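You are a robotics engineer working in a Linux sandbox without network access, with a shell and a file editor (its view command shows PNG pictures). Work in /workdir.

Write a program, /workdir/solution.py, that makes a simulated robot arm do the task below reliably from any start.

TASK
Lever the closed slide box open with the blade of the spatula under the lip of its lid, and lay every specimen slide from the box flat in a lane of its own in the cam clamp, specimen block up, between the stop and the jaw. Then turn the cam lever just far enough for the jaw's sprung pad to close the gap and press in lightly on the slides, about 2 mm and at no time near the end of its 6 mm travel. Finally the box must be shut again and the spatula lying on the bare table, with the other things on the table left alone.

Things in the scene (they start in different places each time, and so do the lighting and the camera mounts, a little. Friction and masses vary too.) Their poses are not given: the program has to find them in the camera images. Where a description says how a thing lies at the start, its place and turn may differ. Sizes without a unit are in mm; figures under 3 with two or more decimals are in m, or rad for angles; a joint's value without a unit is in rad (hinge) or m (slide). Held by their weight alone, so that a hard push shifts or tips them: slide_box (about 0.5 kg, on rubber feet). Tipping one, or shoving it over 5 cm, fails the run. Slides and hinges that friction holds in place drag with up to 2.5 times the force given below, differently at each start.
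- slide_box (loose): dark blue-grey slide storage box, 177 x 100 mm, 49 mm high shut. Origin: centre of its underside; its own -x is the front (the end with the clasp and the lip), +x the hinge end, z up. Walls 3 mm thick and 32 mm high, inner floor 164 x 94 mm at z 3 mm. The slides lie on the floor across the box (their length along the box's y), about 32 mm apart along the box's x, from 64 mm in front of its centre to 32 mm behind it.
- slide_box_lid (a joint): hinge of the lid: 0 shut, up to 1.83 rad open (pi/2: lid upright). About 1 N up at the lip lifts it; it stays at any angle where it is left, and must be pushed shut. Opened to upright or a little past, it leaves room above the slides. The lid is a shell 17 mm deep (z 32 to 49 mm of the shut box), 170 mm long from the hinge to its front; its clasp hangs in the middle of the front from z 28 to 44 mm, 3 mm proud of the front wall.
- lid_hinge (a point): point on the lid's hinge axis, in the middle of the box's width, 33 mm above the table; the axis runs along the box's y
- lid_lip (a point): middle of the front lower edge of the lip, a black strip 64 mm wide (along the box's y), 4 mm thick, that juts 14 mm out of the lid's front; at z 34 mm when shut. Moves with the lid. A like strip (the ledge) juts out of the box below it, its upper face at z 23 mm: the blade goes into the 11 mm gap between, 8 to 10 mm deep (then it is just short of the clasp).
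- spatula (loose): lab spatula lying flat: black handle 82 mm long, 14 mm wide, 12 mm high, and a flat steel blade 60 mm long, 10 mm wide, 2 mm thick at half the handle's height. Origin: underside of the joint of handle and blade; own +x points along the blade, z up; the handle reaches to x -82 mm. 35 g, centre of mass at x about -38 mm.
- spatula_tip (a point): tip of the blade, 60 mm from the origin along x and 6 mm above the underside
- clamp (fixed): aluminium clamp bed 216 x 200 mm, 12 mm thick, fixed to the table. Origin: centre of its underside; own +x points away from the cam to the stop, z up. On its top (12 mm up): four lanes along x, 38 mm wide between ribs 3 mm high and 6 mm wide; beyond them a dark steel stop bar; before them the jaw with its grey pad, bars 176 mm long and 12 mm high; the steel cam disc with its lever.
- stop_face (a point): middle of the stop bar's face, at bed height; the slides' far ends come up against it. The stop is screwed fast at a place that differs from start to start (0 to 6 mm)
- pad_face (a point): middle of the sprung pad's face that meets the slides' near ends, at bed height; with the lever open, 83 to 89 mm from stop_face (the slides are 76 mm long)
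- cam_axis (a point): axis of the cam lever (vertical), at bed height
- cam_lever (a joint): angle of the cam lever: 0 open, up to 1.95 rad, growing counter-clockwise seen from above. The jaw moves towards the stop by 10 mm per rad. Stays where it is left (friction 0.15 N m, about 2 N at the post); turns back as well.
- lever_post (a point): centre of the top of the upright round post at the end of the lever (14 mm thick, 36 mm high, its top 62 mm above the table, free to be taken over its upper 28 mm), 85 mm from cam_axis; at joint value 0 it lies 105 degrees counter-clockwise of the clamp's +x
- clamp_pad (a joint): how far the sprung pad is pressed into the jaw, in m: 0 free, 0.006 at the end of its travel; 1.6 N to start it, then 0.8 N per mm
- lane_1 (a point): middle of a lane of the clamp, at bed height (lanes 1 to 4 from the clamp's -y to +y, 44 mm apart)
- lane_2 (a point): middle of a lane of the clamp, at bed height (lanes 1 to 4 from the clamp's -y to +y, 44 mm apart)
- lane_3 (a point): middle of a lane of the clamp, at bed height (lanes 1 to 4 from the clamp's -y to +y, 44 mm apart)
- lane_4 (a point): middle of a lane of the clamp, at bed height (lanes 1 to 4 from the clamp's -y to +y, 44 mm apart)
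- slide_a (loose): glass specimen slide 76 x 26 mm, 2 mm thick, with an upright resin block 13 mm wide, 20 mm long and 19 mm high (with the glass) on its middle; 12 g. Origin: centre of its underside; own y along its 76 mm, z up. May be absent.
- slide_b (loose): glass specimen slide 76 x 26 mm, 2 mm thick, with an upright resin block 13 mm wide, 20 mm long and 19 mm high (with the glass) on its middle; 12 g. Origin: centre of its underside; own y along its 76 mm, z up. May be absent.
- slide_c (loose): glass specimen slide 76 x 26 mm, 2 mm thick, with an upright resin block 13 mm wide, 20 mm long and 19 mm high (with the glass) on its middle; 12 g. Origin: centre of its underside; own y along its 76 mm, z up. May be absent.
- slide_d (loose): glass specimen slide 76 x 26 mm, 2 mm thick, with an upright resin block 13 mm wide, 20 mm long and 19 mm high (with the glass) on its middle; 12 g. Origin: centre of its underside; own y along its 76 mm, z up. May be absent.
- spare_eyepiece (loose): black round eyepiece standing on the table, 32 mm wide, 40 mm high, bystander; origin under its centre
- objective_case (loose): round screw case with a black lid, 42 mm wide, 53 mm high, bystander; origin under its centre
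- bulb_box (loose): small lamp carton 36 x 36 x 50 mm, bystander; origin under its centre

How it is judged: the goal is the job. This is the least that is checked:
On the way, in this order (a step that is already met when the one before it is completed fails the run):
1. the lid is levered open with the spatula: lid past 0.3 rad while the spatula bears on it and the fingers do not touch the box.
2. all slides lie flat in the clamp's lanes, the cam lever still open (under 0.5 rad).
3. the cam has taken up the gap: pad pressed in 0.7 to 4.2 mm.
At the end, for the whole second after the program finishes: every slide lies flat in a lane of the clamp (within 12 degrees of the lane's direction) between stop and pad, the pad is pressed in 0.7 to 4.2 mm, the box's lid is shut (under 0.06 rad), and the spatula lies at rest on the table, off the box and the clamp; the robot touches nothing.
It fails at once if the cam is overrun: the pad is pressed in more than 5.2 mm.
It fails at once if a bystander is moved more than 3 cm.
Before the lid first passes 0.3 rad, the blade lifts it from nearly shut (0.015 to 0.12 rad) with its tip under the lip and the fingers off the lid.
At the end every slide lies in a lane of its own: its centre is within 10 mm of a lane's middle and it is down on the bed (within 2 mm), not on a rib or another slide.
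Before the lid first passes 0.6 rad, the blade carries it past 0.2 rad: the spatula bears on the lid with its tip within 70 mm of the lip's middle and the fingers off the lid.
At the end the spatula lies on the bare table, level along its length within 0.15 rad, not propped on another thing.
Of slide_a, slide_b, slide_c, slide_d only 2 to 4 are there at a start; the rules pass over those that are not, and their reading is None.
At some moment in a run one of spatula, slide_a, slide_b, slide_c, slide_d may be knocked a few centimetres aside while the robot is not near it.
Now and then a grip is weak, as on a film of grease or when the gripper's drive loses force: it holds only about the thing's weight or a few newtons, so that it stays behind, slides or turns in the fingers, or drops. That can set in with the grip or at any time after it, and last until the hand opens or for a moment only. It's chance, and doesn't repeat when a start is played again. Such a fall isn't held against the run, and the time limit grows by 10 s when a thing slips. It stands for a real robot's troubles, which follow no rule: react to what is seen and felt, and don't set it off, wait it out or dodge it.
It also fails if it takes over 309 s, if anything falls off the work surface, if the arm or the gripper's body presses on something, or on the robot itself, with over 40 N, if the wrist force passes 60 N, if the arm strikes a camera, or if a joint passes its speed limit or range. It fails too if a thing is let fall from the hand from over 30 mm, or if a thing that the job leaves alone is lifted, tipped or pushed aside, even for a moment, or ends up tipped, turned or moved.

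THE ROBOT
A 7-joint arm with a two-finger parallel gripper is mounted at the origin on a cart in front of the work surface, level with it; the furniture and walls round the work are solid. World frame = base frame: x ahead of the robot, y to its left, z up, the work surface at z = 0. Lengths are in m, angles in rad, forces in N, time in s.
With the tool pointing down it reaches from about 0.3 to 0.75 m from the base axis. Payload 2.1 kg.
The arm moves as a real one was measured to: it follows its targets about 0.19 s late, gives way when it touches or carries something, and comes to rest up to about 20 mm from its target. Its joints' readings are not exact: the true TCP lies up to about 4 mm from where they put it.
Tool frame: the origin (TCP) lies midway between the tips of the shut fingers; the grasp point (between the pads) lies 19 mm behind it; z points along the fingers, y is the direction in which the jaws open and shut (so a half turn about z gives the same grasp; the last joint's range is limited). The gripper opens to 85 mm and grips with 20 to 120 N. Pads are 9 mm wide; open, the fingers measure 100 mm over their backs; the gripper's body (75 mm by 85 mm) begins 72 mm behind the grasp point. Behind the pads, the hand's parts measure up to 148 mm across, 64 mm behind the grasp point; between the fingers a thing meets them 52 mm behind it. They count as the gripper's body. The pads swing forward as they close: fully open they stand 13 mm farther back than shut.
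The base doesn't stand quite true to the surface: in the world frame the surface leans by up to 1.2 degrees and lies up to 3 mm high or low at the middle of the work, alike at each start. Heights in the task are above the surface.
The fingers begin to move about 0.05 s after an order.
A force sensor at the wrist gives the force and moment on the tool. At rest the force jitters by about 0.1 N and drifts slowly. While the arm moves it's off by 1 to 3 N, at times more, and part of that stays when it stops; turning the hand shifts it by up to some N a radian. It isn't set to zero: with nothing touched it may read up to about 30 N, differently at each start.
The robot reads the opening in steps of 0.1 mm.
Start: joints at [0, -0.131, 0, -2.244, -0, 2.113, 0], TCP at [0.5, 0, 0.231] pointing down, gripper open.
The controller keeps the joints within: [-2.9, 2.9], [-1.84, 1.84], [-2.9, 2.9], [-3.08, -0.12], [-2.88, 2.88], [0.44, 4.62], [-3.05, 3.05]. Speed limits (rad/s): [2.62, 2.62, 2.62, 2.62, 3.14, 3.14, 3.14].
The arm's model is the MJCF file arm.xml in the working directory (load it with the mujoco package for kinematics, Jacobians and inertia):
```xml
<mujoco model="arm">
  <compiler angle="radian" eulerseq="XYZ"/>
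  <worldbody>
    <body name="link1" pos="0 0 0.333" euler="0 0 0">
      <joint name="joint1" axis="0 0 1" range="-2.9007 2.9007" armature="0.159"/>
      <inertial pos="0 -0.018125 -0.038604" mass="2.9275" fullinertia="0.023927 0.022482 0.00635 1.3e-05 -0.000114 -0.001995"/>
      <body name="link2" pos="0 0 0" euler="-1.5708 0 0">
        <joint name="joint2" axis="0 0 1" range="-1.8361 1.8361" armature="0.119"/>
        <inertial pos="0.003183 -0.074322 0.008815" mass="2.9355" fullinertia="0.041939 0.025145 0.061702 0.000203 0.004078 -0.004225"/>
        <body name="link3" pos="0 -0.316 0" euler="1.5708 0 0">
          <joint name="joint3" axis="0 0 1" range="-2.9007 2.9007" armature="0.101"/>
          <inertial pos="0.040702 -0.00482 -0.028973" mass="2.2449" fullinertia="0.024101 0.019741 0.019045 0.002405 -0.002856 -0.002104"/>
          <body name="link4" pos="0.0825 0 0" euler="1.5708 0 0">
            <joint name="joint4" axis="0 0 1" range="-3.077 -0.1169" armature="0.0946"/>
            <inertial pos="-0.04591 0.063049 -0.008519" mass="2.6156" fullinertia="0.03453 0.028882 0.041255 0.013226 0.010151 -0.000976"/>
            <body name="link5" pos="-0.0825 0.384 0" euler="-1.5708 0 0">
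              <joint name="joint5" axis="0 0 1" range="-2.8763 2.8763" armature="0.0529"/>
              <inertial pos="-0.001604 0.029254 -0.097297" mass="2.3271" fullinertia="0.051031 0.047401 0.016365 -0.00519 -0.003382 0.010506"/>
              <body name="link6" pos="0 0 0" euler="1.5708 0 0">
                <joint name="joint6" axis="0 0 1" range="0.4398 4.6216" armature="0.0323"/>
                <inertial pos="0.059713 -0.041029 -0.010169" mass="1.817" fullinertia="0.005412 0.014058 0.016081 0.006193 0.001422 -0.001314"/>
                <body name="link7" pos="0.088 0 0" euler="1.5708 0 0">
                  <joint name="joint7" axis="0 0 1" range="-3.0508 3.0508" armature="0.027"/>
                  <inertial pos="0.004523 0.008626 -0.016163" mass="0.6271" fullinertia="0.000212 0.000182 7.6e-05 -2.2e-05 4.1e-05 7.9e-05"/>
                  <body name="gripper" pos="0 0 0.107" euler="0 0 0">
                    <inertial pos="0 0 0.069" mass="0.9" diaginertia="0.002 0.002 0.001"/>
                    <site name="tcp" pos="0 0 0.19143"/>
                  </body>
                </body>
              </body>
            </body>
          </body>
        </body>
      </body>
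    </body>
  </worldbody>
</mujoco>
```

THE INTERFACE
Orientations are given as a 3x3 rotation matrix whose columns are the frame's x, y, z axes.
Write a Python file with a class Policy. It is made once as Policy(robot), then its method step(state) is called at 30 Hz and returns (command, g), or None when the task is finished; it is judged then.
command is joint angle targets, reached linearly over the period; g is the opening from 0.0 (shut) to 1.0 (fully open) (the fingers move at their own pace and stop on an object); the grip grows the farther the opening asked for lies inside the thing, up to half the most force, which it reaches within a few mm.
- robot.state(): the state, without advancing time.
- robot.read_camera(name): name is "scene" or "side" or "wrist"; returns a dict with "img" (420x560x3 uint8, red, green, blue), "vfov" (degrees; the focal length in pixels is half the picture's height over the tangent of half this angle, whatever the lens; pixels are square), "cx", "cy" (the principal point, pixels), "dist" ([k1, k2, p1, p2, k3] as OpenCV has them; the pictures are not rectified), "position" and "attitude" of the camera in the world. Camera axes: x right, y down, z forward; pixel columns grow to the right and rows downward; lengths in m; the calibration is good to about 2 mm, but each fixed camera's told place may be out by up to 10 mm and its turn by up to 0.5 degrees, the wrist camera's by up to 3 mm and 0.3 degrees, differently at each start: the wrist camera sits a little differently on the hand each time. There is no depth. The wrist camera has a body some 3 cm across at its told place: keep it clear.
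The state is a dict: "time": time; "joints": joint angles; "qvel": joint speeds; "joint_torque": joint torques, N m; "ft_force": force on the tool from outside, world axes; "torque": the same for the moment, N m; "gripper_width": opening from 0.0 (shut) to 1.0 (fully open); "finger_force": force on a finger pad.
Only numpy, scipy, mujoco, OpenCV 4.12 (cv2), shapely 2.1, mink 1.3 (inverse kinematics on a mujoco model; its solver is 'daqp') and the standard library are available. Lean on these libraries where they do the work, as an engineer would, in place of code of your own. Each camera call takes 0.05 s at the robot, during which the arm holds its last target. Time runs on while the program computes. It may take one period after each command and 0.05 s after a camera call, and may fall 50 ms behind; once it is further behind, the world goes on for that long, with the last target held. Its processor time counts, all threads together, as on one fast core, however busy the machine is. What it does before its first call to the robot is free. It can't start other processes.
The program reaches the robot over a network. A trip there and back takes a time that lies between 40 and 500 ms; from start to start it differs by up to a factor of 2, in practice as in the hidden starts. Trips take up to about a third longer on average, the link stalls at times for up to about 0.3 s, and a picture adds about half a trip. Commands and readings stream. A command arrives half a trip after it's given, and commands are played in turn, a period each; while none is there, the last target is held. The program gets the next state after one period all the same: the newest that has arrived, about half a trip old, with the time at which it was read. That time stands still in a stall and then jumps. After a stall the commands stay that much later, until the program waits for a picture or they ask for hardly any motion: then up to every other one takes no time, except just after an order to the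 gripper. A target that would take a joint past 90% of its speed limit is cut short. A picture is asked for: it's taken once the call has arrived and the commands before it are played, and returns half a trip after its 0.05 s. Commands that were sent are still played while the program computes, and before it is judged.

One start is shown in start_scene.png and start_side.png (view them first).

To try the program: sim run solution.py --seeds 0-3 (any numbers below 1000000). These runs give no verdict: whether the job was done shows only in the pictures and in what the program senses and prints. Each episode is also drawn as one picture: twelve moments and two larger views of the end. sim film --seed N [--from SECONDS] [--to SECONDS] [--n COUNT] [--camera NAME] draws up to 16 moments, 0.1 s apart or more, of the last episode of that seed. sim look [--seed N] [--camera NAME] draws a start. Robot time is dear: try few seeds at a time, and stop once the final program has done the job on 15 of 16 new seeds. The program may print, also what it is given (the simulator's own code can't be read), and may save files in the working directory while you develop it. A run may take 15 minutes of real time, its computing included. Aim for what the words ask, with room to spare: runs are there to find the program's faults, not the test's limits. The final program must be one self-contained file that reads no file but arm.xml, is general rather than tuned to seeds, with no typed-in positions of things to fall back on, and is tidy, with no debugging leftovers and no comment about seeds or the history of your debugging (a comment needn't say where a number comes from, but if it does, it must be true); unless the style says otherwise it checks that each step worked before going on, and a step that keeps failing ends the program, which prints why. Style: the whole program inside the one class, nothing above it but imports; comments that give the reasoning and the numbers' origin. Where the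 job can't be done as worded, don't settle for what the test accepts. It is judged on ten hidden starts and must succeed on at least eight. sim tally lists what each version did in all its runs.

View /workdir/start_scene.png

View /workdir/start_side.png

```bash
cd /workdir; ls -la; sim --help; sim run --help; sim look --help; sim film --help; nproc; python -V
```

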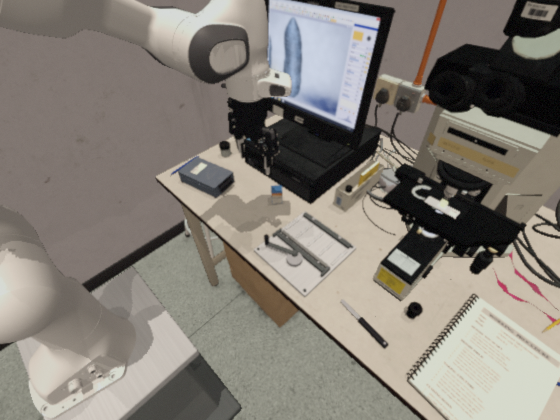

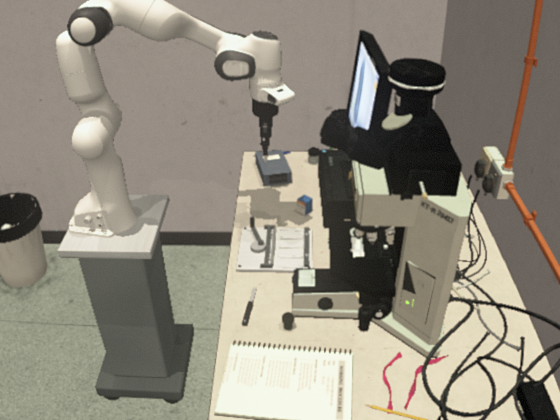

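```text
total 720
drwxr-xr-x  3 agent agent   4096 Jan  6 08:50 .
drwxr-xr-x 23 root  root    4096 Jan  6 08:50 ..
-rw-r--r--  1 agent agent   2520 Jan  1  1970 arm.xml
drwxr-xr-x  2 agent agent   4096 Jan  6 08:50 pics
-rw-r--r--  1 agent agent 355324 Jan  1  1970 start_scene.png
-rw-r--r--  1 agent agent 360860 Jan  1  1970 start_side.png
usage: sim [-h] {run,look,film,tally} ...

positional arguments:
  {run,look,film,tally}

options:
  -h, --help            show this help message and exit
usage: sim run [-h] [--seeds SEEDS] [--film] program

positional arguments:
  program

options:
  -h, --help     show this help message and exit
  --seeds SEEDS
  --film
usage: sim look [-h] [--seed SEED] [--camera CAMERA]

options:
  -h, --help       show this help message and exit
  --seed SEED
  --camera CAMERA
usage: sim film [-h] [--seed SEED] [--from START] [--to STOP] [--n N]
                [--camera CAMERA]

options:
  -h, --help       show this help message and exit
  --seed SEED
  --from START
  --to STOP
  --n N
  --camera CAMERA
4
Python 3.13.15
```

```bash
cd /workdir; ls pics; for s in 0 1 2 3 4 5; do sim look --seed $s; done; sim look --seed 0 --camera wrist; ls pics; sim tally; pip list 2>/dev/null
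```

```text
picture: /workdir/pics/look_1.png
picture: /workdir/pics/look_2.png
picture: /workdir/pics/look_3.png
picture: /workdir/pics/look_4.png
picture: /workdir/pics/look_5.png
picture: /workdir/pics/look_6.png
picture: /workdir/pics/look_7.png
look_1.png
look_2.png
look_3.png
look_4.png
look_5.png
look_6.png
look_7.png
no runs yet
```

```bash
cd /workdir; python -c "
import cv2,numpy as np
ims=[cv2.imread(f'pics/look_{i}.png') for i in range(1,8)]
print([i.shape for i in ims])
cv2.imwrite('m.png',np.vstack([np.hstack(ims[:3]),np.hstack(ims[3:6])]))
"
```

View /workdir/m.png

View /workdir/pics/look_7.png

```text
[(420, 560, 3), (420, 560, 3), (420, 560, 3), (420, 560, 3), (420, 560, 3), (420, 560, 3), (420, 560, 3)]
```

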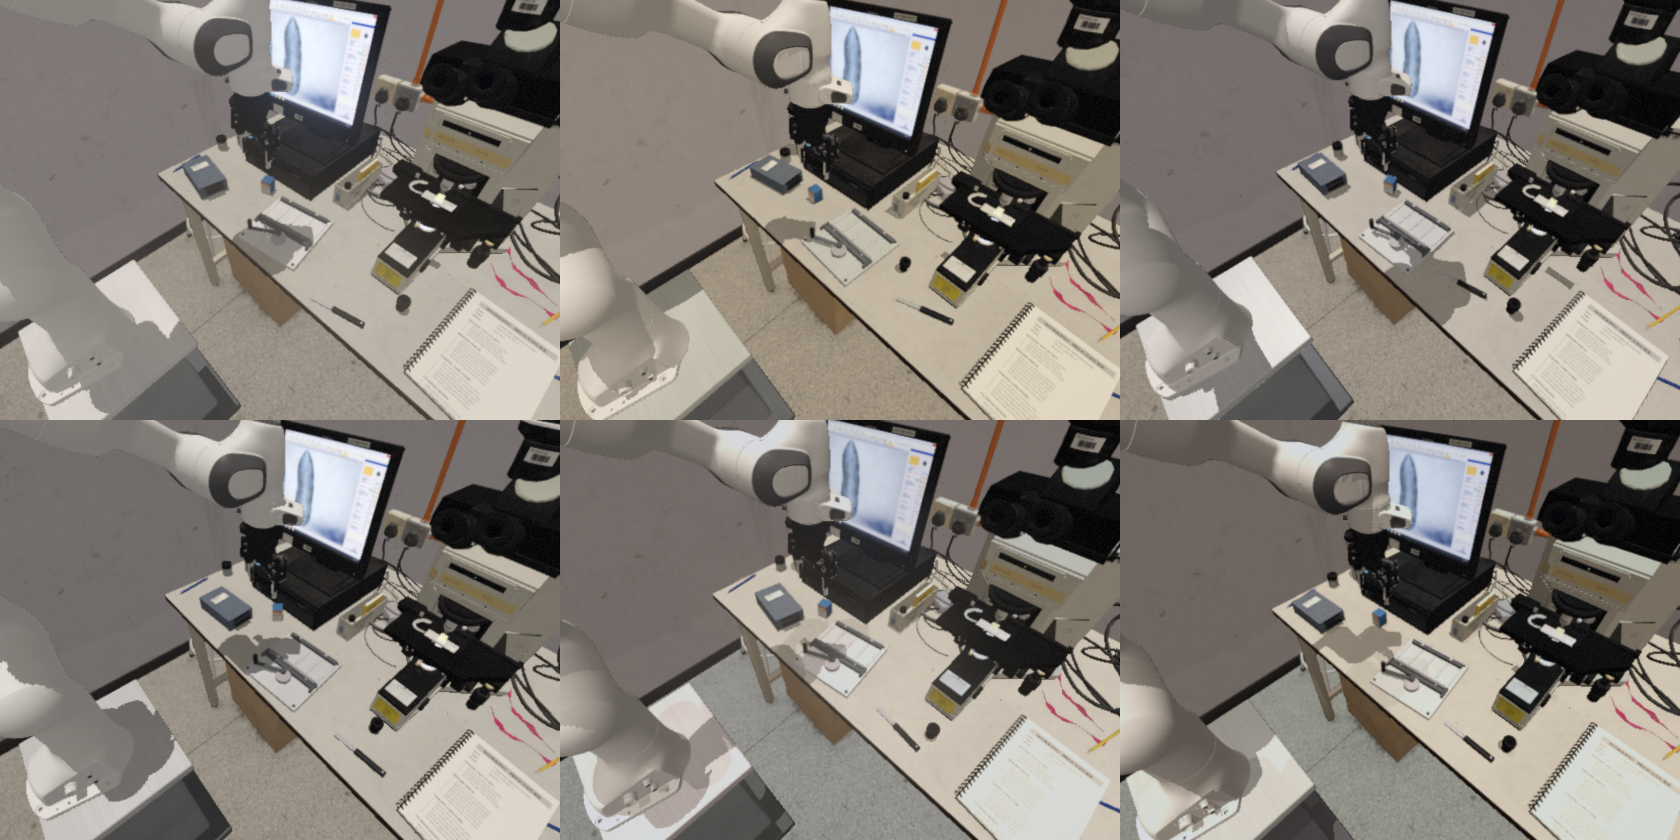

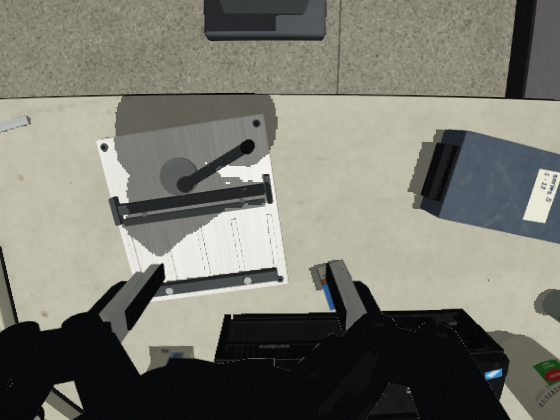

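```bash
mkdir -p /workdir/dev /workdir/data; cd /workdir; cat > dev/p0.py <<'E'
import numpy as np, mujoco, pickle
np.set_printoptions(precision=4,suppress=True)
class Policy:
    def __init__(s,robot):
        s.r=robot; s.n=0
        s.m=mujoco.MjModel.from_xml_path('arm.xml'); s.d=mujoco.MjData(s.m)
    def step(s,st):
        print(st)
        out={}
        for c in ['scene','side','wrist']:
            o=s.r.read_camera(c); out[c]=o
            print(c,{k:v for k,v in o.items() if k!='img'})
        s.d.qpos[:]=st['joints']; mujoco.mj_kinematics(s.m,s.d)
        p=s.d.site_xpos[0];R=s.d.site_xmat[0].reshape(3,3)
        print(p,R, R.T@(o['position']-p), R.T@o['attitude'])
        print(s.r.state()['time'])
        import os; print(os.getcwd(), os.environ.keys() and 0)
        pickle.dump(out,open('data/p0.pkl','wb'))
        return None
E
sim run dev/p0.py --seeds 0; ls data
```

```text
seed 0: ran (1.99 s)
  peaks (forces smoothed over 0.04 s; joint_speed as a share of its limit): {'wrist_N': 0.03, 'joint_speed': 0.0}
  printed:
    {'time': 0.0, 'joints': array([-0.    , -0.1296,  0.    , -2.2501, -0.    ,  2.1122,  0.    ]), 'qvel': array([-0.0012, -0.0007, -0.0005, -0.0002,  0.001 ,  0.0018,  0.0003]), 'joint_torque': array([  0.003 , -27.3949,  -0.0869,  24.1454,   0.6798,   2.6957,
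             0.0281]), 'ft_force': array([  5.3294,  10.1764, -17.0411]), 'torque': array([ 0.179 , -0.1455, -0.0338]), 'finger_force': 0.0, 'gripper_width': 1.0000819672131147}
    scene {'vfov': 71.20962683377229, 'cx': 278.0903867151157, 'cy': 211.0790710596979, 'dist': array([-0.0248,  0.    ,  0.    ,  0.    ,  0.    ]), 'position': array([ 0.1092, -0.4875,  0.683 ]), 'attitude': array([[ 0.7105, -0.512 ,  0.4828],
           [-0.7034, -0.4948,  0.5103],
           [-0.0224, -0.7022, -0.7116]])}
    side {'vfov': 41.21297817725711, 'cx': 278.2345128524581, 'cy': 212.02978580736956, 'dist': array([-0.2283,  0.    ,  0.    ,  0.    ,  0.    ]), 'position': array([ 0.5404, -1.4426,  1.0346]), 'attitude': array([[ 0.9999, -0.0149, -0.0061],
           [-0.0034, -0.5662,  0.8243],
           [-0.0157, -0.8241, -0.5662]])}
    wrist {'vfov': 65.30623549826927, 'cx': 275.2644454467959, 'cy': 208.45768954680506, 'dist': array([-0.057,  0.   ,  0.   ,  0.   ,  0.   ]), 'position': array([0.4227, 0.0172, 0.398 ]), 'attitude': array([[ 0.0002,  0.9653,  0.2611],
           [ 1.    , -0.0001, -0.0003],
           [-0.0003,  0.2611, -0.9653]])}
    [0.497  0.     0.2276] [[ 1.     -0.     -0.0082]
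     [-0.     -1.      0.    ]
     [-0.0082 -0.     -1.    ]] [-0.0757 -0.0172 -0.1698] [[ 0.0002  0.9631  0.269 ]
     [-1.      0.0001  0.0003]
     [ 0.0003 -0.269   0.9631]]
    0.625
    /workdir 0
1 run
p0.pkl
```

```bash
cd /workdir; cat > dev/u.py <<'E'
import numpy as np, cv2, pickle, mujoco
np.set_printoptions(precision=4,suppress=True,linewidth=160)
def proj(o,P):
    P=np.asarray(P,float); c=(P-o['position'])@o['attitude']
    f=210/np.tan(np.radians(o['vfov'])/2)
    x=c[...,:2]/c[...,2:]; r2=(x**2).sum(-1,keepdims=True)
    return x*(1+o['dist'][0]*r2)*f+[o['cx'],o['cy']]
def back(o,uv,z):
    f=210/np.tan(np.radians(o['vfov'])/2)
    K=np.array([[f,0,o['cx']],[0,f,o['cy']],[0,0,1]])
    x=cv2.undistortPoints(np.array(uv,float).reshape(-1,1,2),K,o['dist']).reshape(-1,2)
    d=np.c_[x,np.ones(len(x))]@o['attitude'].T
    return o['position']+d*((z-o['position'][2])/d[:,2:])
def tri(obs):
    A=np.zeros((3,3));b=np.zeros(3)
    for o,uv in obs:
        d=back(o,uv,o['position'][2]-1)[0]-o['position'];d/=np.linalg.norm(d)
        M=np.eye(3)-np.outer(d,d);A+=M;b+=M@o['position']
    return np.linalg.solve(A,b)
def ortho(o,x0,x1,y0,y1,z,res):
    X,Y=np.meshgrid(np.arange(x0,x1,res),np.arange(y0,y1,res),indexing='ij')
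    uv=proj(o,np.stack([X,Y,X*0+z],-1)).astype(np.float32)
    return cv2.remap(o['img'],uv[...,0],uv[...,1],cv2.INTER_CUBIC)
def save(n,im): cv2.imwrite(n,im[...,::-1])
E
python -c "
import sys;sys.path.insert(0,'dev')
from u import *
D=pickle.load(open('data/p0.pkl','rb'))
ims=[]
for c in ['scene','side']:
    im=ortho(D[c],.25,.85,-.7,.7,0,.001)
    for x in range(50,600,100): cv2.line(im,(0,x),(1400,x),(0,255,0),1);cv2.putText(im,'%.1f'%(.25+x/1000),(0,x),0,.5,(255,0,0))
    for y in range(0,1400,100): cv2.line(im,(y,0),(y,600),(0,255,0),1);cv2.putText(im,'%.1f'%(-.7+y/1000),(y,15),0,.5,(255,0,0))
    ims.append(im)
save('m.png',np.vstack(ims))
save('m2.png',np.hstack([cv2.resize(D['scene']['img'][0:380,140:560],None,fx=2.4,fy=2.4,interpolation=cv2.INTER_CUBIC),cv2.resize(D['side']['img'][20:400,200:500],None,fx=2.4,fy=2.4,interpolation=cv2.INTER_CUBIC)]))
"
```

View /workdir/m.png

View /workdir/m2.png

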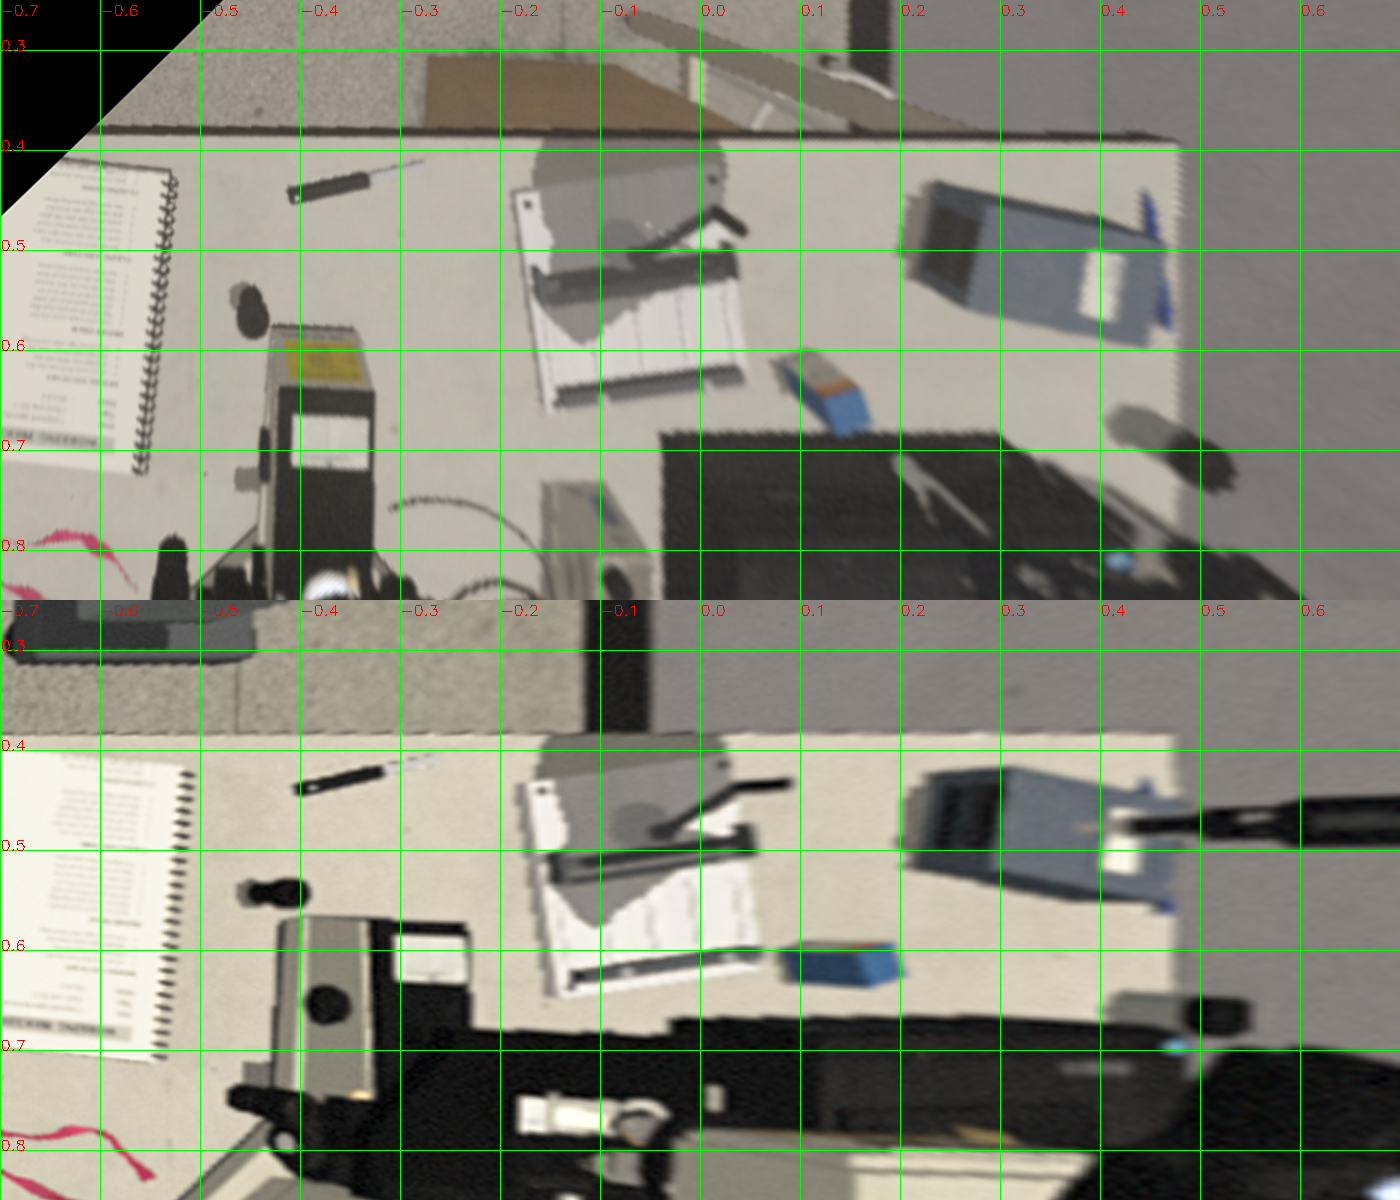

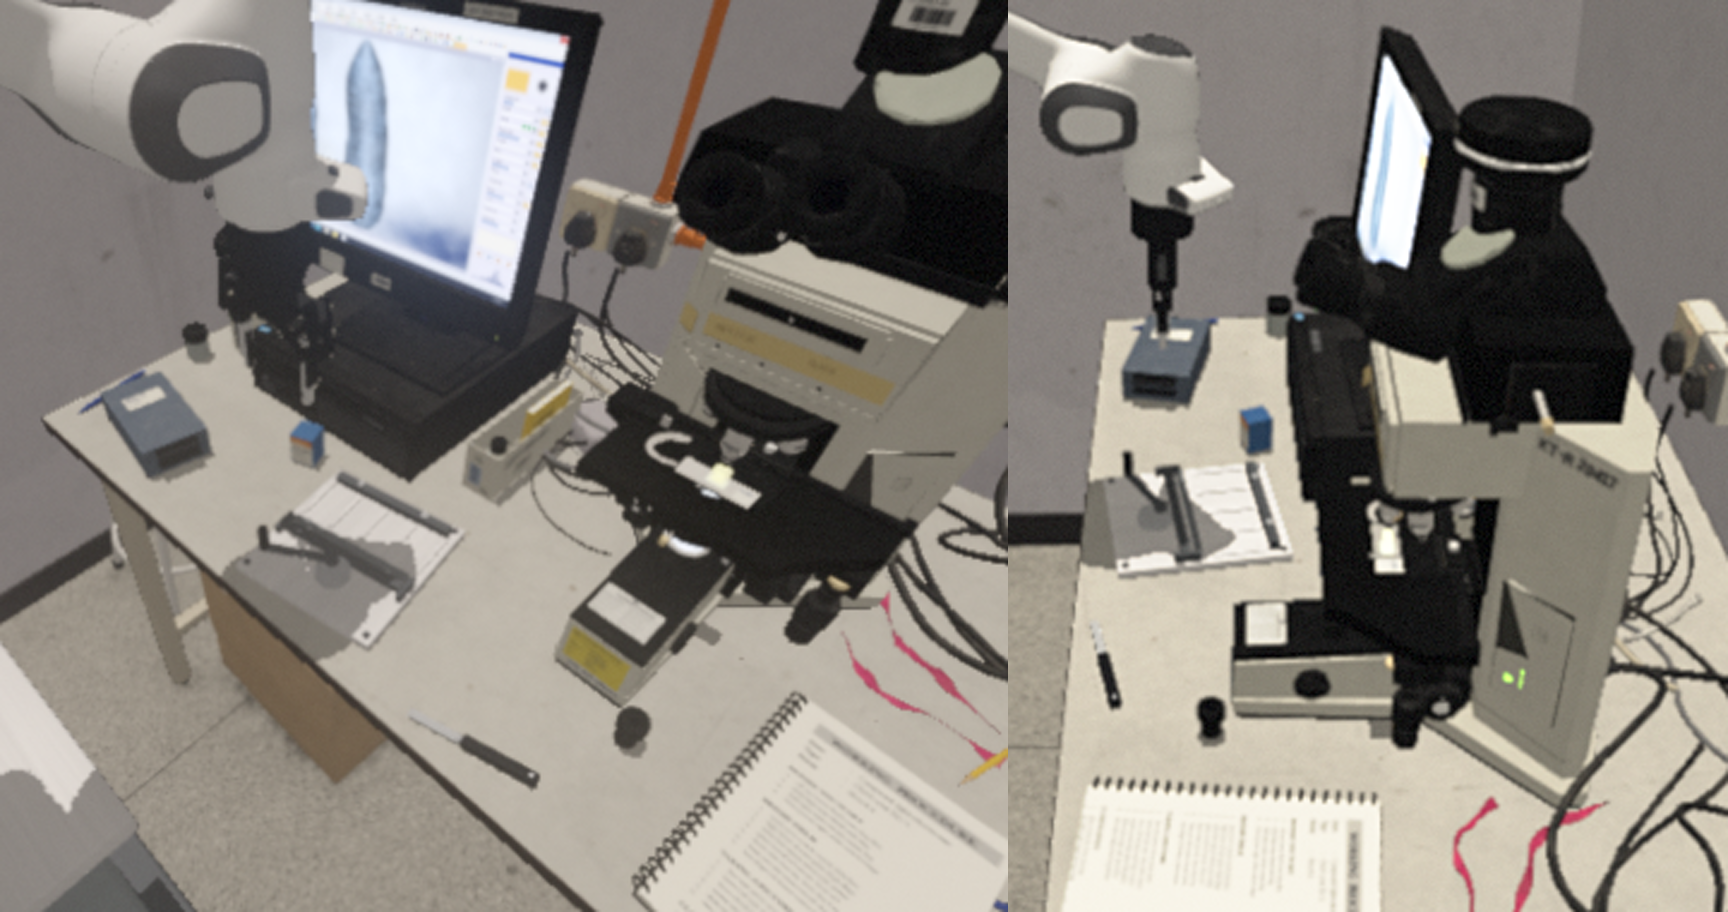

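```bash
cd /workdir; cat > dev/base.py <<'E'
import numpy as np, mujoco, pickle, time
from scipy.spatial.transform import Rotation as Rot
np.set_printoptions(precision=4,suppress=True,linewidth=200)
class Base:
    def __init__(s,robot):
        s.r=robot
        s.m=mujoco.MjModel.from_xml_path('arm.xml'); s.d=mujoco.MjData(s.m)
        s.gen=None; s.log=[]; s.pics=[]; s.g=1.
    def fk(s,q):
        s.d.qpos[:]=q; mujoco.mj_kinematics(s.m,s.d); mujoco.mj_comPos(s.m,s.d)
        return s.d.site_xpos[0].copy(), s.d.site_xmat[0].reshape(3,3).copy()
    def ik(s,p,R,q):
        q=q.copy();J=np.zeros((6,7))
        for i in range(20):
            a,B=s.fk(q); e=np.r_[p-a,Rot.from_matrix(R@B.T).as_rotvec()]
            mujoco.mj_jacSite(s.m,s.d,J[:3],J[3:],0)
            K=J[:,[0,1,3,4,5,6]]
            q[[0,1,3,4,5,6]]+=np.linalg.solve(K,e)
            if np.abs(e).max()<1e-5:break
        return q
    def R(s,yaw,pitch=0): return Rot.from_euler('z',yaw).as_matrix()@Rot.from_euler('y',pitch).as_matrix()@np.diag([1.,-1,-1])
    def move(s,p,yaw,T,pitch=0):
        a=s.cur.copy();b=np.r_[p,yaw,pitch];n=int(T*30)
        for i in range(1,n+1):
            u=i/n;u=u**3*(10-15*u+6*u*u)
            s.cur=a+(b-a)*u
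            s.q=s.ik(s.cur[:3],s.R(*s.cur[3:]),s.q); yield
    def wait(s,T):
        for i in range(int(T*30)): yield
    def pic(s,c='wrist'):
        o=s.r.read_camera(c); o['st']=s.r.state(); o['name']=c; o['cur']=s.cur.copy(); s.pics.append(o); return o
    def step(s,st):
        s.st=st
        if s.gen is None:
            s.q=np.array([0,-0.131,0,-2.244,0,2.113,0.]); s.cur=np.r_[s.fk(s.q)[0],0,0]; s.gen=s.run()
        try: next(s.gen)
        except StopIteration:
            pickle.dump((s.log,s.pics),open(s.out,'wb')); return None
        s.log.append((st,s.q.copy(),s.g,s.cur.copy()))
        return s.q.copy(),s.g
E
cat dev/base.py > dev/p1.py; cat >> dev/p1.py <<'E'
class Policy(Base):
    out='data/p1.pkl'
    def run(s):
        h=np.pi/2
        s.pic()
        for p,yaw,T in [((.5,0,.23),h,2),((.52,-.05,.15),h,1.2),((.54,-.05,.08),h,1.),((.5,.1,.2),h,1.2),((.49,.25,.2),h,1.2),((.48,.24,.09),h,1.2),((.48,.16,.07),h,1.2),((.45,-.1,.2),h,1.5),((.44,-.33,.2),h,1.5),((.43,-.33,.06),h,1.5)]:
            yield from s.move(p,yaw,T); yield from s.wait(1.2); s.pic()
        for g in [.5,.25,0]:
            s.g=g; yield from s.wait(1.); s.pic()
        # small steps to see stiction
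        for ax in range(3):
            for d in [.002,.002,.002,-.002,-.002,-.002]:
                p=s.cur[:3].copy();p[ax]+=d
                yield from s.move(p,h,.1); yield from s.wait(.7)
E
sim run dev/p1.py --seeds 0
cat > dev/a1.py <<'E'
import sys;sys.path.insert(0,'dev')
from u import *; from base import *
b=Base(None)
log,pics=pickle.load(open('data/p1.pkl','rb'))
for o in pics:
    p,R=b.fk(o['st']['joints'])
    print('%.2f'%o['st']['time'],(p-o['cur'][:3])*1e3,Rot.from_matrix(R@b.R(*o['cur'][3:]).T).as_rotvec()*57.3,R.T@(o['position']-p)*1e3,Rot.from_matrix(R.T@o['attitude']).as_rotvec()*57.3,o['st']['ft_force'])
ims=[o['img'] for o in pics[1:13]]
save('m.png',np.vstack([np.hstack(ims[i:i+3]) for i in range(0,12,3)]))
for st,q,g,cur in log[-18*24::6]:
    print('%.2f'%st['time'],cur[:3]*1e3,(b.fk(st['joints'])[0])*1e3,(st['joints']-q)*1e3)
E
python dev/a1.py; python -c "import matplotlib"
```

View /workdir/m.png

```text
seed 0: ran (48.05 s)
  peaks (forces smoothed over 0.04 s; joint_speed as a share of its limit): {'wrist_N': 1.43, 'joint_speed': 0.46}
seed 0 drawn, picture: /workdir/pics/film_2_0.png
1 run
0.17 [-2.9814  0.0027 -3.5652] [0.0004 0.473  0.0002] [ -75.7322  -17.1937 -169.7871] [-12.2672  12.2367 -89.3915] [  5.3737  10.1774 -16.9972]
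3.62 [-3.3733 -0.0059 -2.8442] [-0.0054  0.5274 -0.8705] [ -75.7325  -17.2008 -169.7866] [-12.2681  12.2355 -89.3923] [  0.2866   6.8661 -17.3125]
6.29 [-7.7603  2.8585 -4.9045] [ 0.1015  1.196  -0.7754] [ -75.741   -17.2021 -169.7946] [-12.2663  12.2348 -89.392 ] [  0.0831   6.6981 -16.9588]
8.75 [-9.7475  1.1818 -3.5955] [ 0.081   0.979  -0.7745] [ -75.7298  -17.197  -169.7793] [-12.2659  12.2346 -89.3913] [  0.3741   7.0604 -17.1405]
11.42 [ 1.4808 -0.0851 -6.3597] [-0.0044 -0.0506  0.7991] [ -75.7276  -17.1997 -169.7764] [-12.2654  12.2357 -89.3929] [  0.1603   6.5297 -17.243 ]
14.05 [-4.4495 -3.2034 -6.297 ] [ 0.1431 -0.2619  0.7794] [ -75.7327  -17.1987 -169.7779] [-12.2645  12.2346 -89.3937] [  0.0196   6.6269 -17.0461]
16.71 [-5.7022 -1.3104 -3.9889] [-0.5405  1.1026  0.5494] [ -75.731   -17.1999 -169.7811] [-12.2649  12.2356 -89.394 ] [  0.3242   6.8483 -17.0216]
19.33 [-1.8467  0.1329 -7.4732] [-0.4824  1.3476 -0.8368] [ -75.727   -17.1883 -169.7817] [-12.266   12.2353 -89.3943] [  0.2218   6.7947 -17.1339]
22.42 [-1.6548  0.5246 -9.0493] [ 0.0911 -0.0615 -0.8708] [ -75.7315  -17.1925 -169.7819] [-12.2636  12.2346 -89.3943] [  0.1793   7.1096 -16.9721]
25.35 [-4.0074  3.4401 -6.4778] [-0.1793 -0.2143 -0.8495] [ -75.7288  -17.1912 -169.7843] [-12.2647  12.2355 -89.3931] [  0.0946   6.8354 -17.0001]
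28.32 [-3.472   5.2565 -3.1843] [ 0.6217  1.0369 -0.7562] [ -75.7391  -17.2004 -169.7697] [-12.2656  12.2356 -89.391 ] [  0.2491   7.1748 -17.088 ]
29.57 [-3.4462  5.2336 -3.1812] [ 0.6186  1.0317 -0.7569] [ -75.7339  -17.1991 -169.7758] [-12.2648  12.2356 -89.3918] [  0.2822   7.0499 -17.0513]
30.80 [-3.4372  5.2306 -3.1729] [ 0.6171  1.0307 -0.7571] [ -75.7358  -17.2041 -169.7663] [-12.2652  12.2372 -89.3919] [  0.3224   7.1275 -17.1231]
32.21 [-3.4453  5.2452 -3.1788] [ 0.6191  1.0314 -0.7568] [ -75.7443  -17.1983 -169.7749] [-12.2642  12.2351 -89.3919] [  0.422    7.1299 -16.8889]
31.77 [ 430.4198 -330.       60.    ] [ 426.5384 -324.7678   56.8136] [ 12.6998   2.9301  -8.528   -0.2898   0.0341 -17.6956  17.6591]
32.42 [ 432. -330.   60.] [ 426.5677 -324.7774   56.8283] [ 10.9264  -0.0159  -8.5026  -4.8011   0.013  -16.0678  15.8912]
32.62 [ 432. -330.   60.] [ 426.5964 -324.7977   56.8286] [ 10.9384  -0.0116  -8.5156  -4.8336   0.0344 -15.886   15.8652]
32.82 [ 432. -330.   60.] [ 426.6186 -324.7968   56.835 ] [ 10.9433  -0.0154  -8.494   -4.8337   0.023  -15.8322  15.8729]
33.01 [ 432.4198 -330.       60.    ] [ 426.6304 -324.801    56.8451] [ 10.4717  -0.8142  -8.4818  -6.0433   0.0075 -15.3818  15.4207]
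33.21 [ 434. -330.   60.] [ 426.6227 -324.8143   56.8404] [  8.7142  -3.7515  -8.511  -10.5944   0.0214 -13.7784  13.6448]
33.40 [ 434. -330.   60.] [ 426.6804 -324.858    56.8613] [  8.7129  -3.7593  -8.5079 -10.6054   0.0115 -13.5242  13.6494]
33.61 [ 434. -330.   60.] [ 426.7071 -324.8919   56.883 ] [  8.7012  -3.7746  -8.5141 -10.591    0.0028 -13.4257  13.66  ]
33.81 [ 434.4198 -330.       60.    ] [ 426.7103 -324.8808   56.8746] [  8.2482  -4.546   -8.5099 -11.8082   0.0162 -12.9937  13.194 ]
34.01 [ 436. -330.   60.] [ 426.7033 -324.8917   56.8709] [  6.4722  -7.4939  -8.509  -16.3797   0.0293 -11.3816  11.4486]
34.21 [ 436. -330.   60.] [ 427.0083 -324.6162   56.8846] [  6.4978  -7.4899  -7.8451 -16.4001   0.0213 -11.0854  11.4522]
34.39 [ 436. -330.   60.] [ 427.2356 -324.3534   56.9009] [  6.4811  -7.5199  -7.2428 -16.4134   0.028  -11.0135  11.4522]
34.62 [ 435.5802 -330.       60.    ] [ 427.2315 -324.3661   56.8973] [  6.9395  -6.7234  -7.2514 -15.1974  -0.0144 -11.4159  11.8996]
34.81 [ 434. -330.   60.] [ 427.2409 -324.3586   56.8935] [  8.6972  -3.7414  -7.2409 -10.5947  -0.0003 -13.0452  13.6655]
35.01 [ 434. -330.   60.] [ 427.256  -324.3596   56.9086] [  8.7291  -3.7662  -7.2569 -10.5937   0.0051 -13.028   13.6503]
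35.20 [ 434. -330.   60.] [ 427.2565 -324.3559   56.9062] [  8.7156  -3.7598  -7.2388 -10.5887   0.0038 -13.0374  13.6322]
35.39 [ 433.5802 -330.       60.    ] [ 427.2518 -324.3519   56.8977] [  9.1536  -2.9611  -7.219   -9.3779   0.0389 -13.4676  14.1321]
35.62 [ 432. -330.   60.] [ 427.2546 -324.3524   56.9013] [ 10.9386  -0.0155  -7.2343  -4.8213   0.0131 -15.062   15.9115]
35.81 [ 432. -330.   60.] [ 427.2188 -324.3603   56.8756] [ 10.9215   0.0143  -7.2671  -4.8461   0.0199 -15.0674  15.8957]
36.00 [ 432. -330.   60.] [ 427.2442 -324.3487   56.8896] [ 10.9308   0.0077  -7.2304  -4.8125   0.0006 -15.0923  15.8819]
36.20 [ 431.5802 -330.       60.    ] [ 427.2343 -324.376    56.8932] [ 11.3702   0.7858  -7.2533  -3.6102   0.0153 -15.4804  16.3641]
36.41 [ 430. -330.   60.] [ 427.236  -324.3642   56.8909] [ 13.162    3.7416  -7.2564   0.9473   0.0244 -17.1114  18.114 ]
36.60 [ 430. -330.   60.] [ 427.1214 -324.4931   56.8897] [ 12.8344   3.721   -7.2467   0.9159   0.0068 -17.116   18.1175]
36.78 [ 430. -330.   60.] [ 426.9682 -324.7337   56.9013] [ 12.3002   3.723   -7.2453   0.9429   0.0195 -17.0858  18.1313]
37.01 [ 430.     -329.5802   60.    ] [ 426.9504 -324.7379   56.8974] [ 11.646    4.3182  -7.2311   1.8541   0.009  -17.4282  17.5095]
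37.21 [ 430. -328.   60.] [ 426.9371 -324.7502   56.8991] [  9.3094   6.5617  -7.2477   5.3129   0.0205 -18.6414  15.2041]
37.39 [ 430. -328.   60.] [ 426.9527 -324.7477   56.9041] [  9.3063   6.5739  -7.227    5.3476   0.0288 -18.6588  15.1793]
37.61 [ 430. -328.   60.] [ 426.933  -324.7467   56.8938] [  9.3227   6.5684  -7.2558   5.3097   0.0029 -18.6474  15.1945]
37.81 [ 430.     -327.5802   60.    ] [ 426.9429 -324.7707   56.9086] [  8.6871   7.1667  -7.2631   6.2692   0.0111 -18.9686  14.5905]
38.02 [ 430. -326.   60.] [ 426.9583 -324.7477   56.9024] [  6.3846   9.4164  -7.2394   9.7044   0.0039 -20.1446  12.2543]
38.20 [ 430. -326.   60.] [ 426.6908 -324.5505   56.6883] [  6.3657   9.4037  -7.2304   9.1244   0.0088 -20.1798  12.2626]
38.42 [ 430. -326.   60.] [ 426.3653 -324.2984   56.4049] [  6.3767   9.4308  -7.2364   8.4116   0.0277 -20.1944  12.2164]
38.59 [ 430.     -325.5802   60.    ] [ 426.3808 -324.3118   56.4239] [  5.7584   9.9999  -7.2391   9.332    0.0209 -20.4803  11.6294]
38.81 [ 430. -324.   60.] [ 426.3745 -324.2901   56.4085] [  3.4242  12.2539  -7.2222  12.7558   0.0253 -21.7039   9.2982]
39.01 [ 430. -324.   60.] [ 426.3878 -323.4931   56.0376] [  3.4105  12.2442  -6.1167  11.6491   0.031  -21.2122   9.2872]
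39.21 [ 430. -324.   60.] [ 426.3964 -322.7893   55.6661] [  3.4     12.2727  -5.1364  10.5503  -0.0039 -20.5222   9.269 ]
39.41 [ 430.     -324.4198   60.    ] [ 426.3888 -322.787    55.6647] [  4.0148  11.6505  -5.1369   9.5827   0.0103 -20.1498   9.8844]
39.61 [ 430. -326.   60.] [ 426.4322 -322.7764   55.6854] [  6.3963   9.3984  -5.1187   6.175    0.016  -18.9252  12.2281]
39.80 [ 430. -326.   60.] [ 426.4579 -322.8392   55.6958] [  6.3781   9.4062  -5.1616   6.1666   0.0185 -18.7079  12.2333]
40.01 [ 430. -326.   60.] [ 426.4771 -322.8689   55.7028] [  6.368    9.415   -5.1709   6.1757   0.007  -18.6062  12.2315]
40.21 [ 430.     -326.4198   60.    ] [ 426.4845 -322.8378   55.6932] [  6.9934   8.8293  -5.1302   5.2538   0.0277 -18.3081  12.854 ]
40.39 [ 430. -328.   60.] [ 426.4659 -322.8486   55.6826] [  9.3133   6.5877  -5.1564   1.7718   0.0234 -17.074   15.187 ]
40.61 [ 430. -328.   60.] [ 426.5549 -322.9005   55.7273] [  9.3158   6.5707  -5.1344   1.8129   0.0046 -16.8261  15.2124]
40.82 [ 430. -328.   60.] [ 426.5615 -322.9183   55.7285] [  9.3165   6.5655  -5.1537   1.7882   0.0117 -16.7316  15.1995]
41.02 [ 430.     -328.4198   60.    ] [ 426.5591 -322.9286   55.7373] [  9.9295   5.9482  -5.1627   0.8626  -0.0094 -16.4032  15.7934]
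41.21 [ 430. -330.   60.] [ 426.5433 -322.9176   55.7114] [ 12.2449   3.7426  -5.1673  -2.5995   0.0156 -15.227   18.1091]
41.40 [ 430. -330.   60.] [ 426.3829 -323.2453   55.7445] [ 11.5559   3.6981  -5.1505  -2.6285   0.0208 -14.9804  18.1443]
41.60 [ 430. -330.   60.] [ 426.0771 -323.6938   55.7464] [ 10.5824   3.7188  -5.1863  -2.6107   0.0193 -14.9031  18.1341]
41.81 [ 430.     -330.       60.4198] [ 426.0702 -323.6796   55.7362] [ 10.5506   4.5947  -5.1458  -2.7103   0.0213 -13.9629  18.1334]
42.01 [ 430. -330.   62.] [ 426.0768 -323.6943   55.7456] [ 10.5555   7.856   -5.16    -3.0226   0.0037 -10.3624  18.144 ]
42.21 [ 430. -330.   62.] [ 426.0778 -323.6769   55.7471] [ 10.5662   7.8384  -5.1488  -3.0405   0.0231 -10.3775  18.1418]
42.42 [ 430. -330.   62.] [ 426.0585 -323.6752   55.727 ] [ 10.5695   7.8576  -5.1672  -3.0711   0.0124 -10.3574  18.1426]
42.61 [ 430.     -330.       62.4198] [ 426.0836 -323.6974   55.7512] [10.5585  8.7166 -5.1591 -3.1064 -0.0004 -9.4011 18.1279]
42.80 [ 430. -330.   64.] [ 426.0842 -323.6822   55.7404] [10.5558 11.9778 -5.1379 -3.4712  0.0127 -5.8019 18.1287]
43.00 [ 430. -330.   64.] [ 426.0851 -323.67     55.7369] [10.5771 11.9761 -5.1386 -3.4818  0.0065 -5.8059 18.1069]
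43.22 [ 430. -330.   64.] [ 426.0812 -323.6912   55.7459] [10.575  11.9614 -5.1698 -3.4841  0.0076 -5.783  18.1199]
43.40 [ 430.     -330.       64.4198] [ 426.1019 -323.6886   55.7546] [10.5686 12.8301 -5.1385 -3.5434  0.0039 -4.8408 18.1326]
43.61 [ 430. -330.   66.] [ 426.083  -323.6818   55.754 ] [10.5791 16.0248 -5.1582 -3.9761  0.0039 -1.2341 18.1446]
43.81 [ 430. -330.   66.] [ 426.2967 -323.8516   56.2048] [10.5657 15.2556 -5.1573 -3.8731 -0.0021 -1.2275 18.1292]
44.01 [ 430. -330.   66.] [ 426.6172 -324.0817   56.9696] [10.5751 13.8305 -5.1527 -3.8667  0.0048 -1.2379 18.1044]
44.21 [ 430.     -330.       65.5802] [ 426.6428 -324.0953   57.0408] [10.5704 12.8281 -5.1398 -3.7802 -0.0011 -2.2038 18.1222]
44.41 [ 430. -330.   64.] [ 426.6525 -324.1044   57.0479] [10.577   9.6003 -5.1513 -3.3775  0.0161 -5.8095 18.128 ]
44.62 [ 430. -330.   64.] [ 426.6492 -324.1105   57.043 ] [10.5765  9.6071 -5.1622 -3.3867  0.0145 -5.7826 18.1321]
44.82 [ 430. -330.   64.] [ 426.6533 -324.1096   57.0425] [10.566   9.6176 -5.1446 -3.3705  0.0007 -5.7941 18.1392]
44.98 [ 430.     -330.       63.5802] [ 426.6509 -324.1186   57.052 ] [10.5803  8.7337 -5.1749 -3.2827  0.0143 -6.7437 18.1244]
45.22 [ 430. -330.   62.] [ 426.6345 -324.1325   57.0515] [ 10.5511   5.4838  -5.1804  -2.9268  -0.005  -10.365   18.1398]
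45.40 [ 430. -330.   62.] [ 426.6411 -324.1171   57.0521] [ 10.5538   5.4755  -5.1598  -2.9362   0.0196 -10.3687  18.1367]
45.56 [ 430. -330.   62.] [ 426.6591 -324.1136   57.0502] [ 10.5833   5.4912  -5.1581  -2.9273  -0.0083 -10.33    18.1264]
45.80 [ 430.     -330.       61.5802] [ 426.6496 -324.1341   57.0607] [ 10.5472   4.6099  -5.1644  -2.8286  -0.0006 -11.2993  18.1317]
46.02 [ 430. -330.   60.] [ 426.6259 -324.1047   57.0359] [ 10.5784   1.3588  -5.1773  -2.5345  -0.0002 -14.9362  18.1119]
46.21 [ 430. -330.   60.] [ 426.6563 -324.1005   57.0438] [ 10.5764   1.3713  -5.1401  -2.4995   0.0076 -14.9181  18.0932]
46.41 [ 430. -330.   60.] [ 426.6469 -324.1052   57.0421] [ 10.5685   1.3643  -5.1473  -2.5162  -0.0007 -14.9086  18.1437]
Traceback (most recent call last):
  File "<string>", line 1, in <module>
    import matplotlib
ModuleNotFoundError: No module named 'matplotlib'
```

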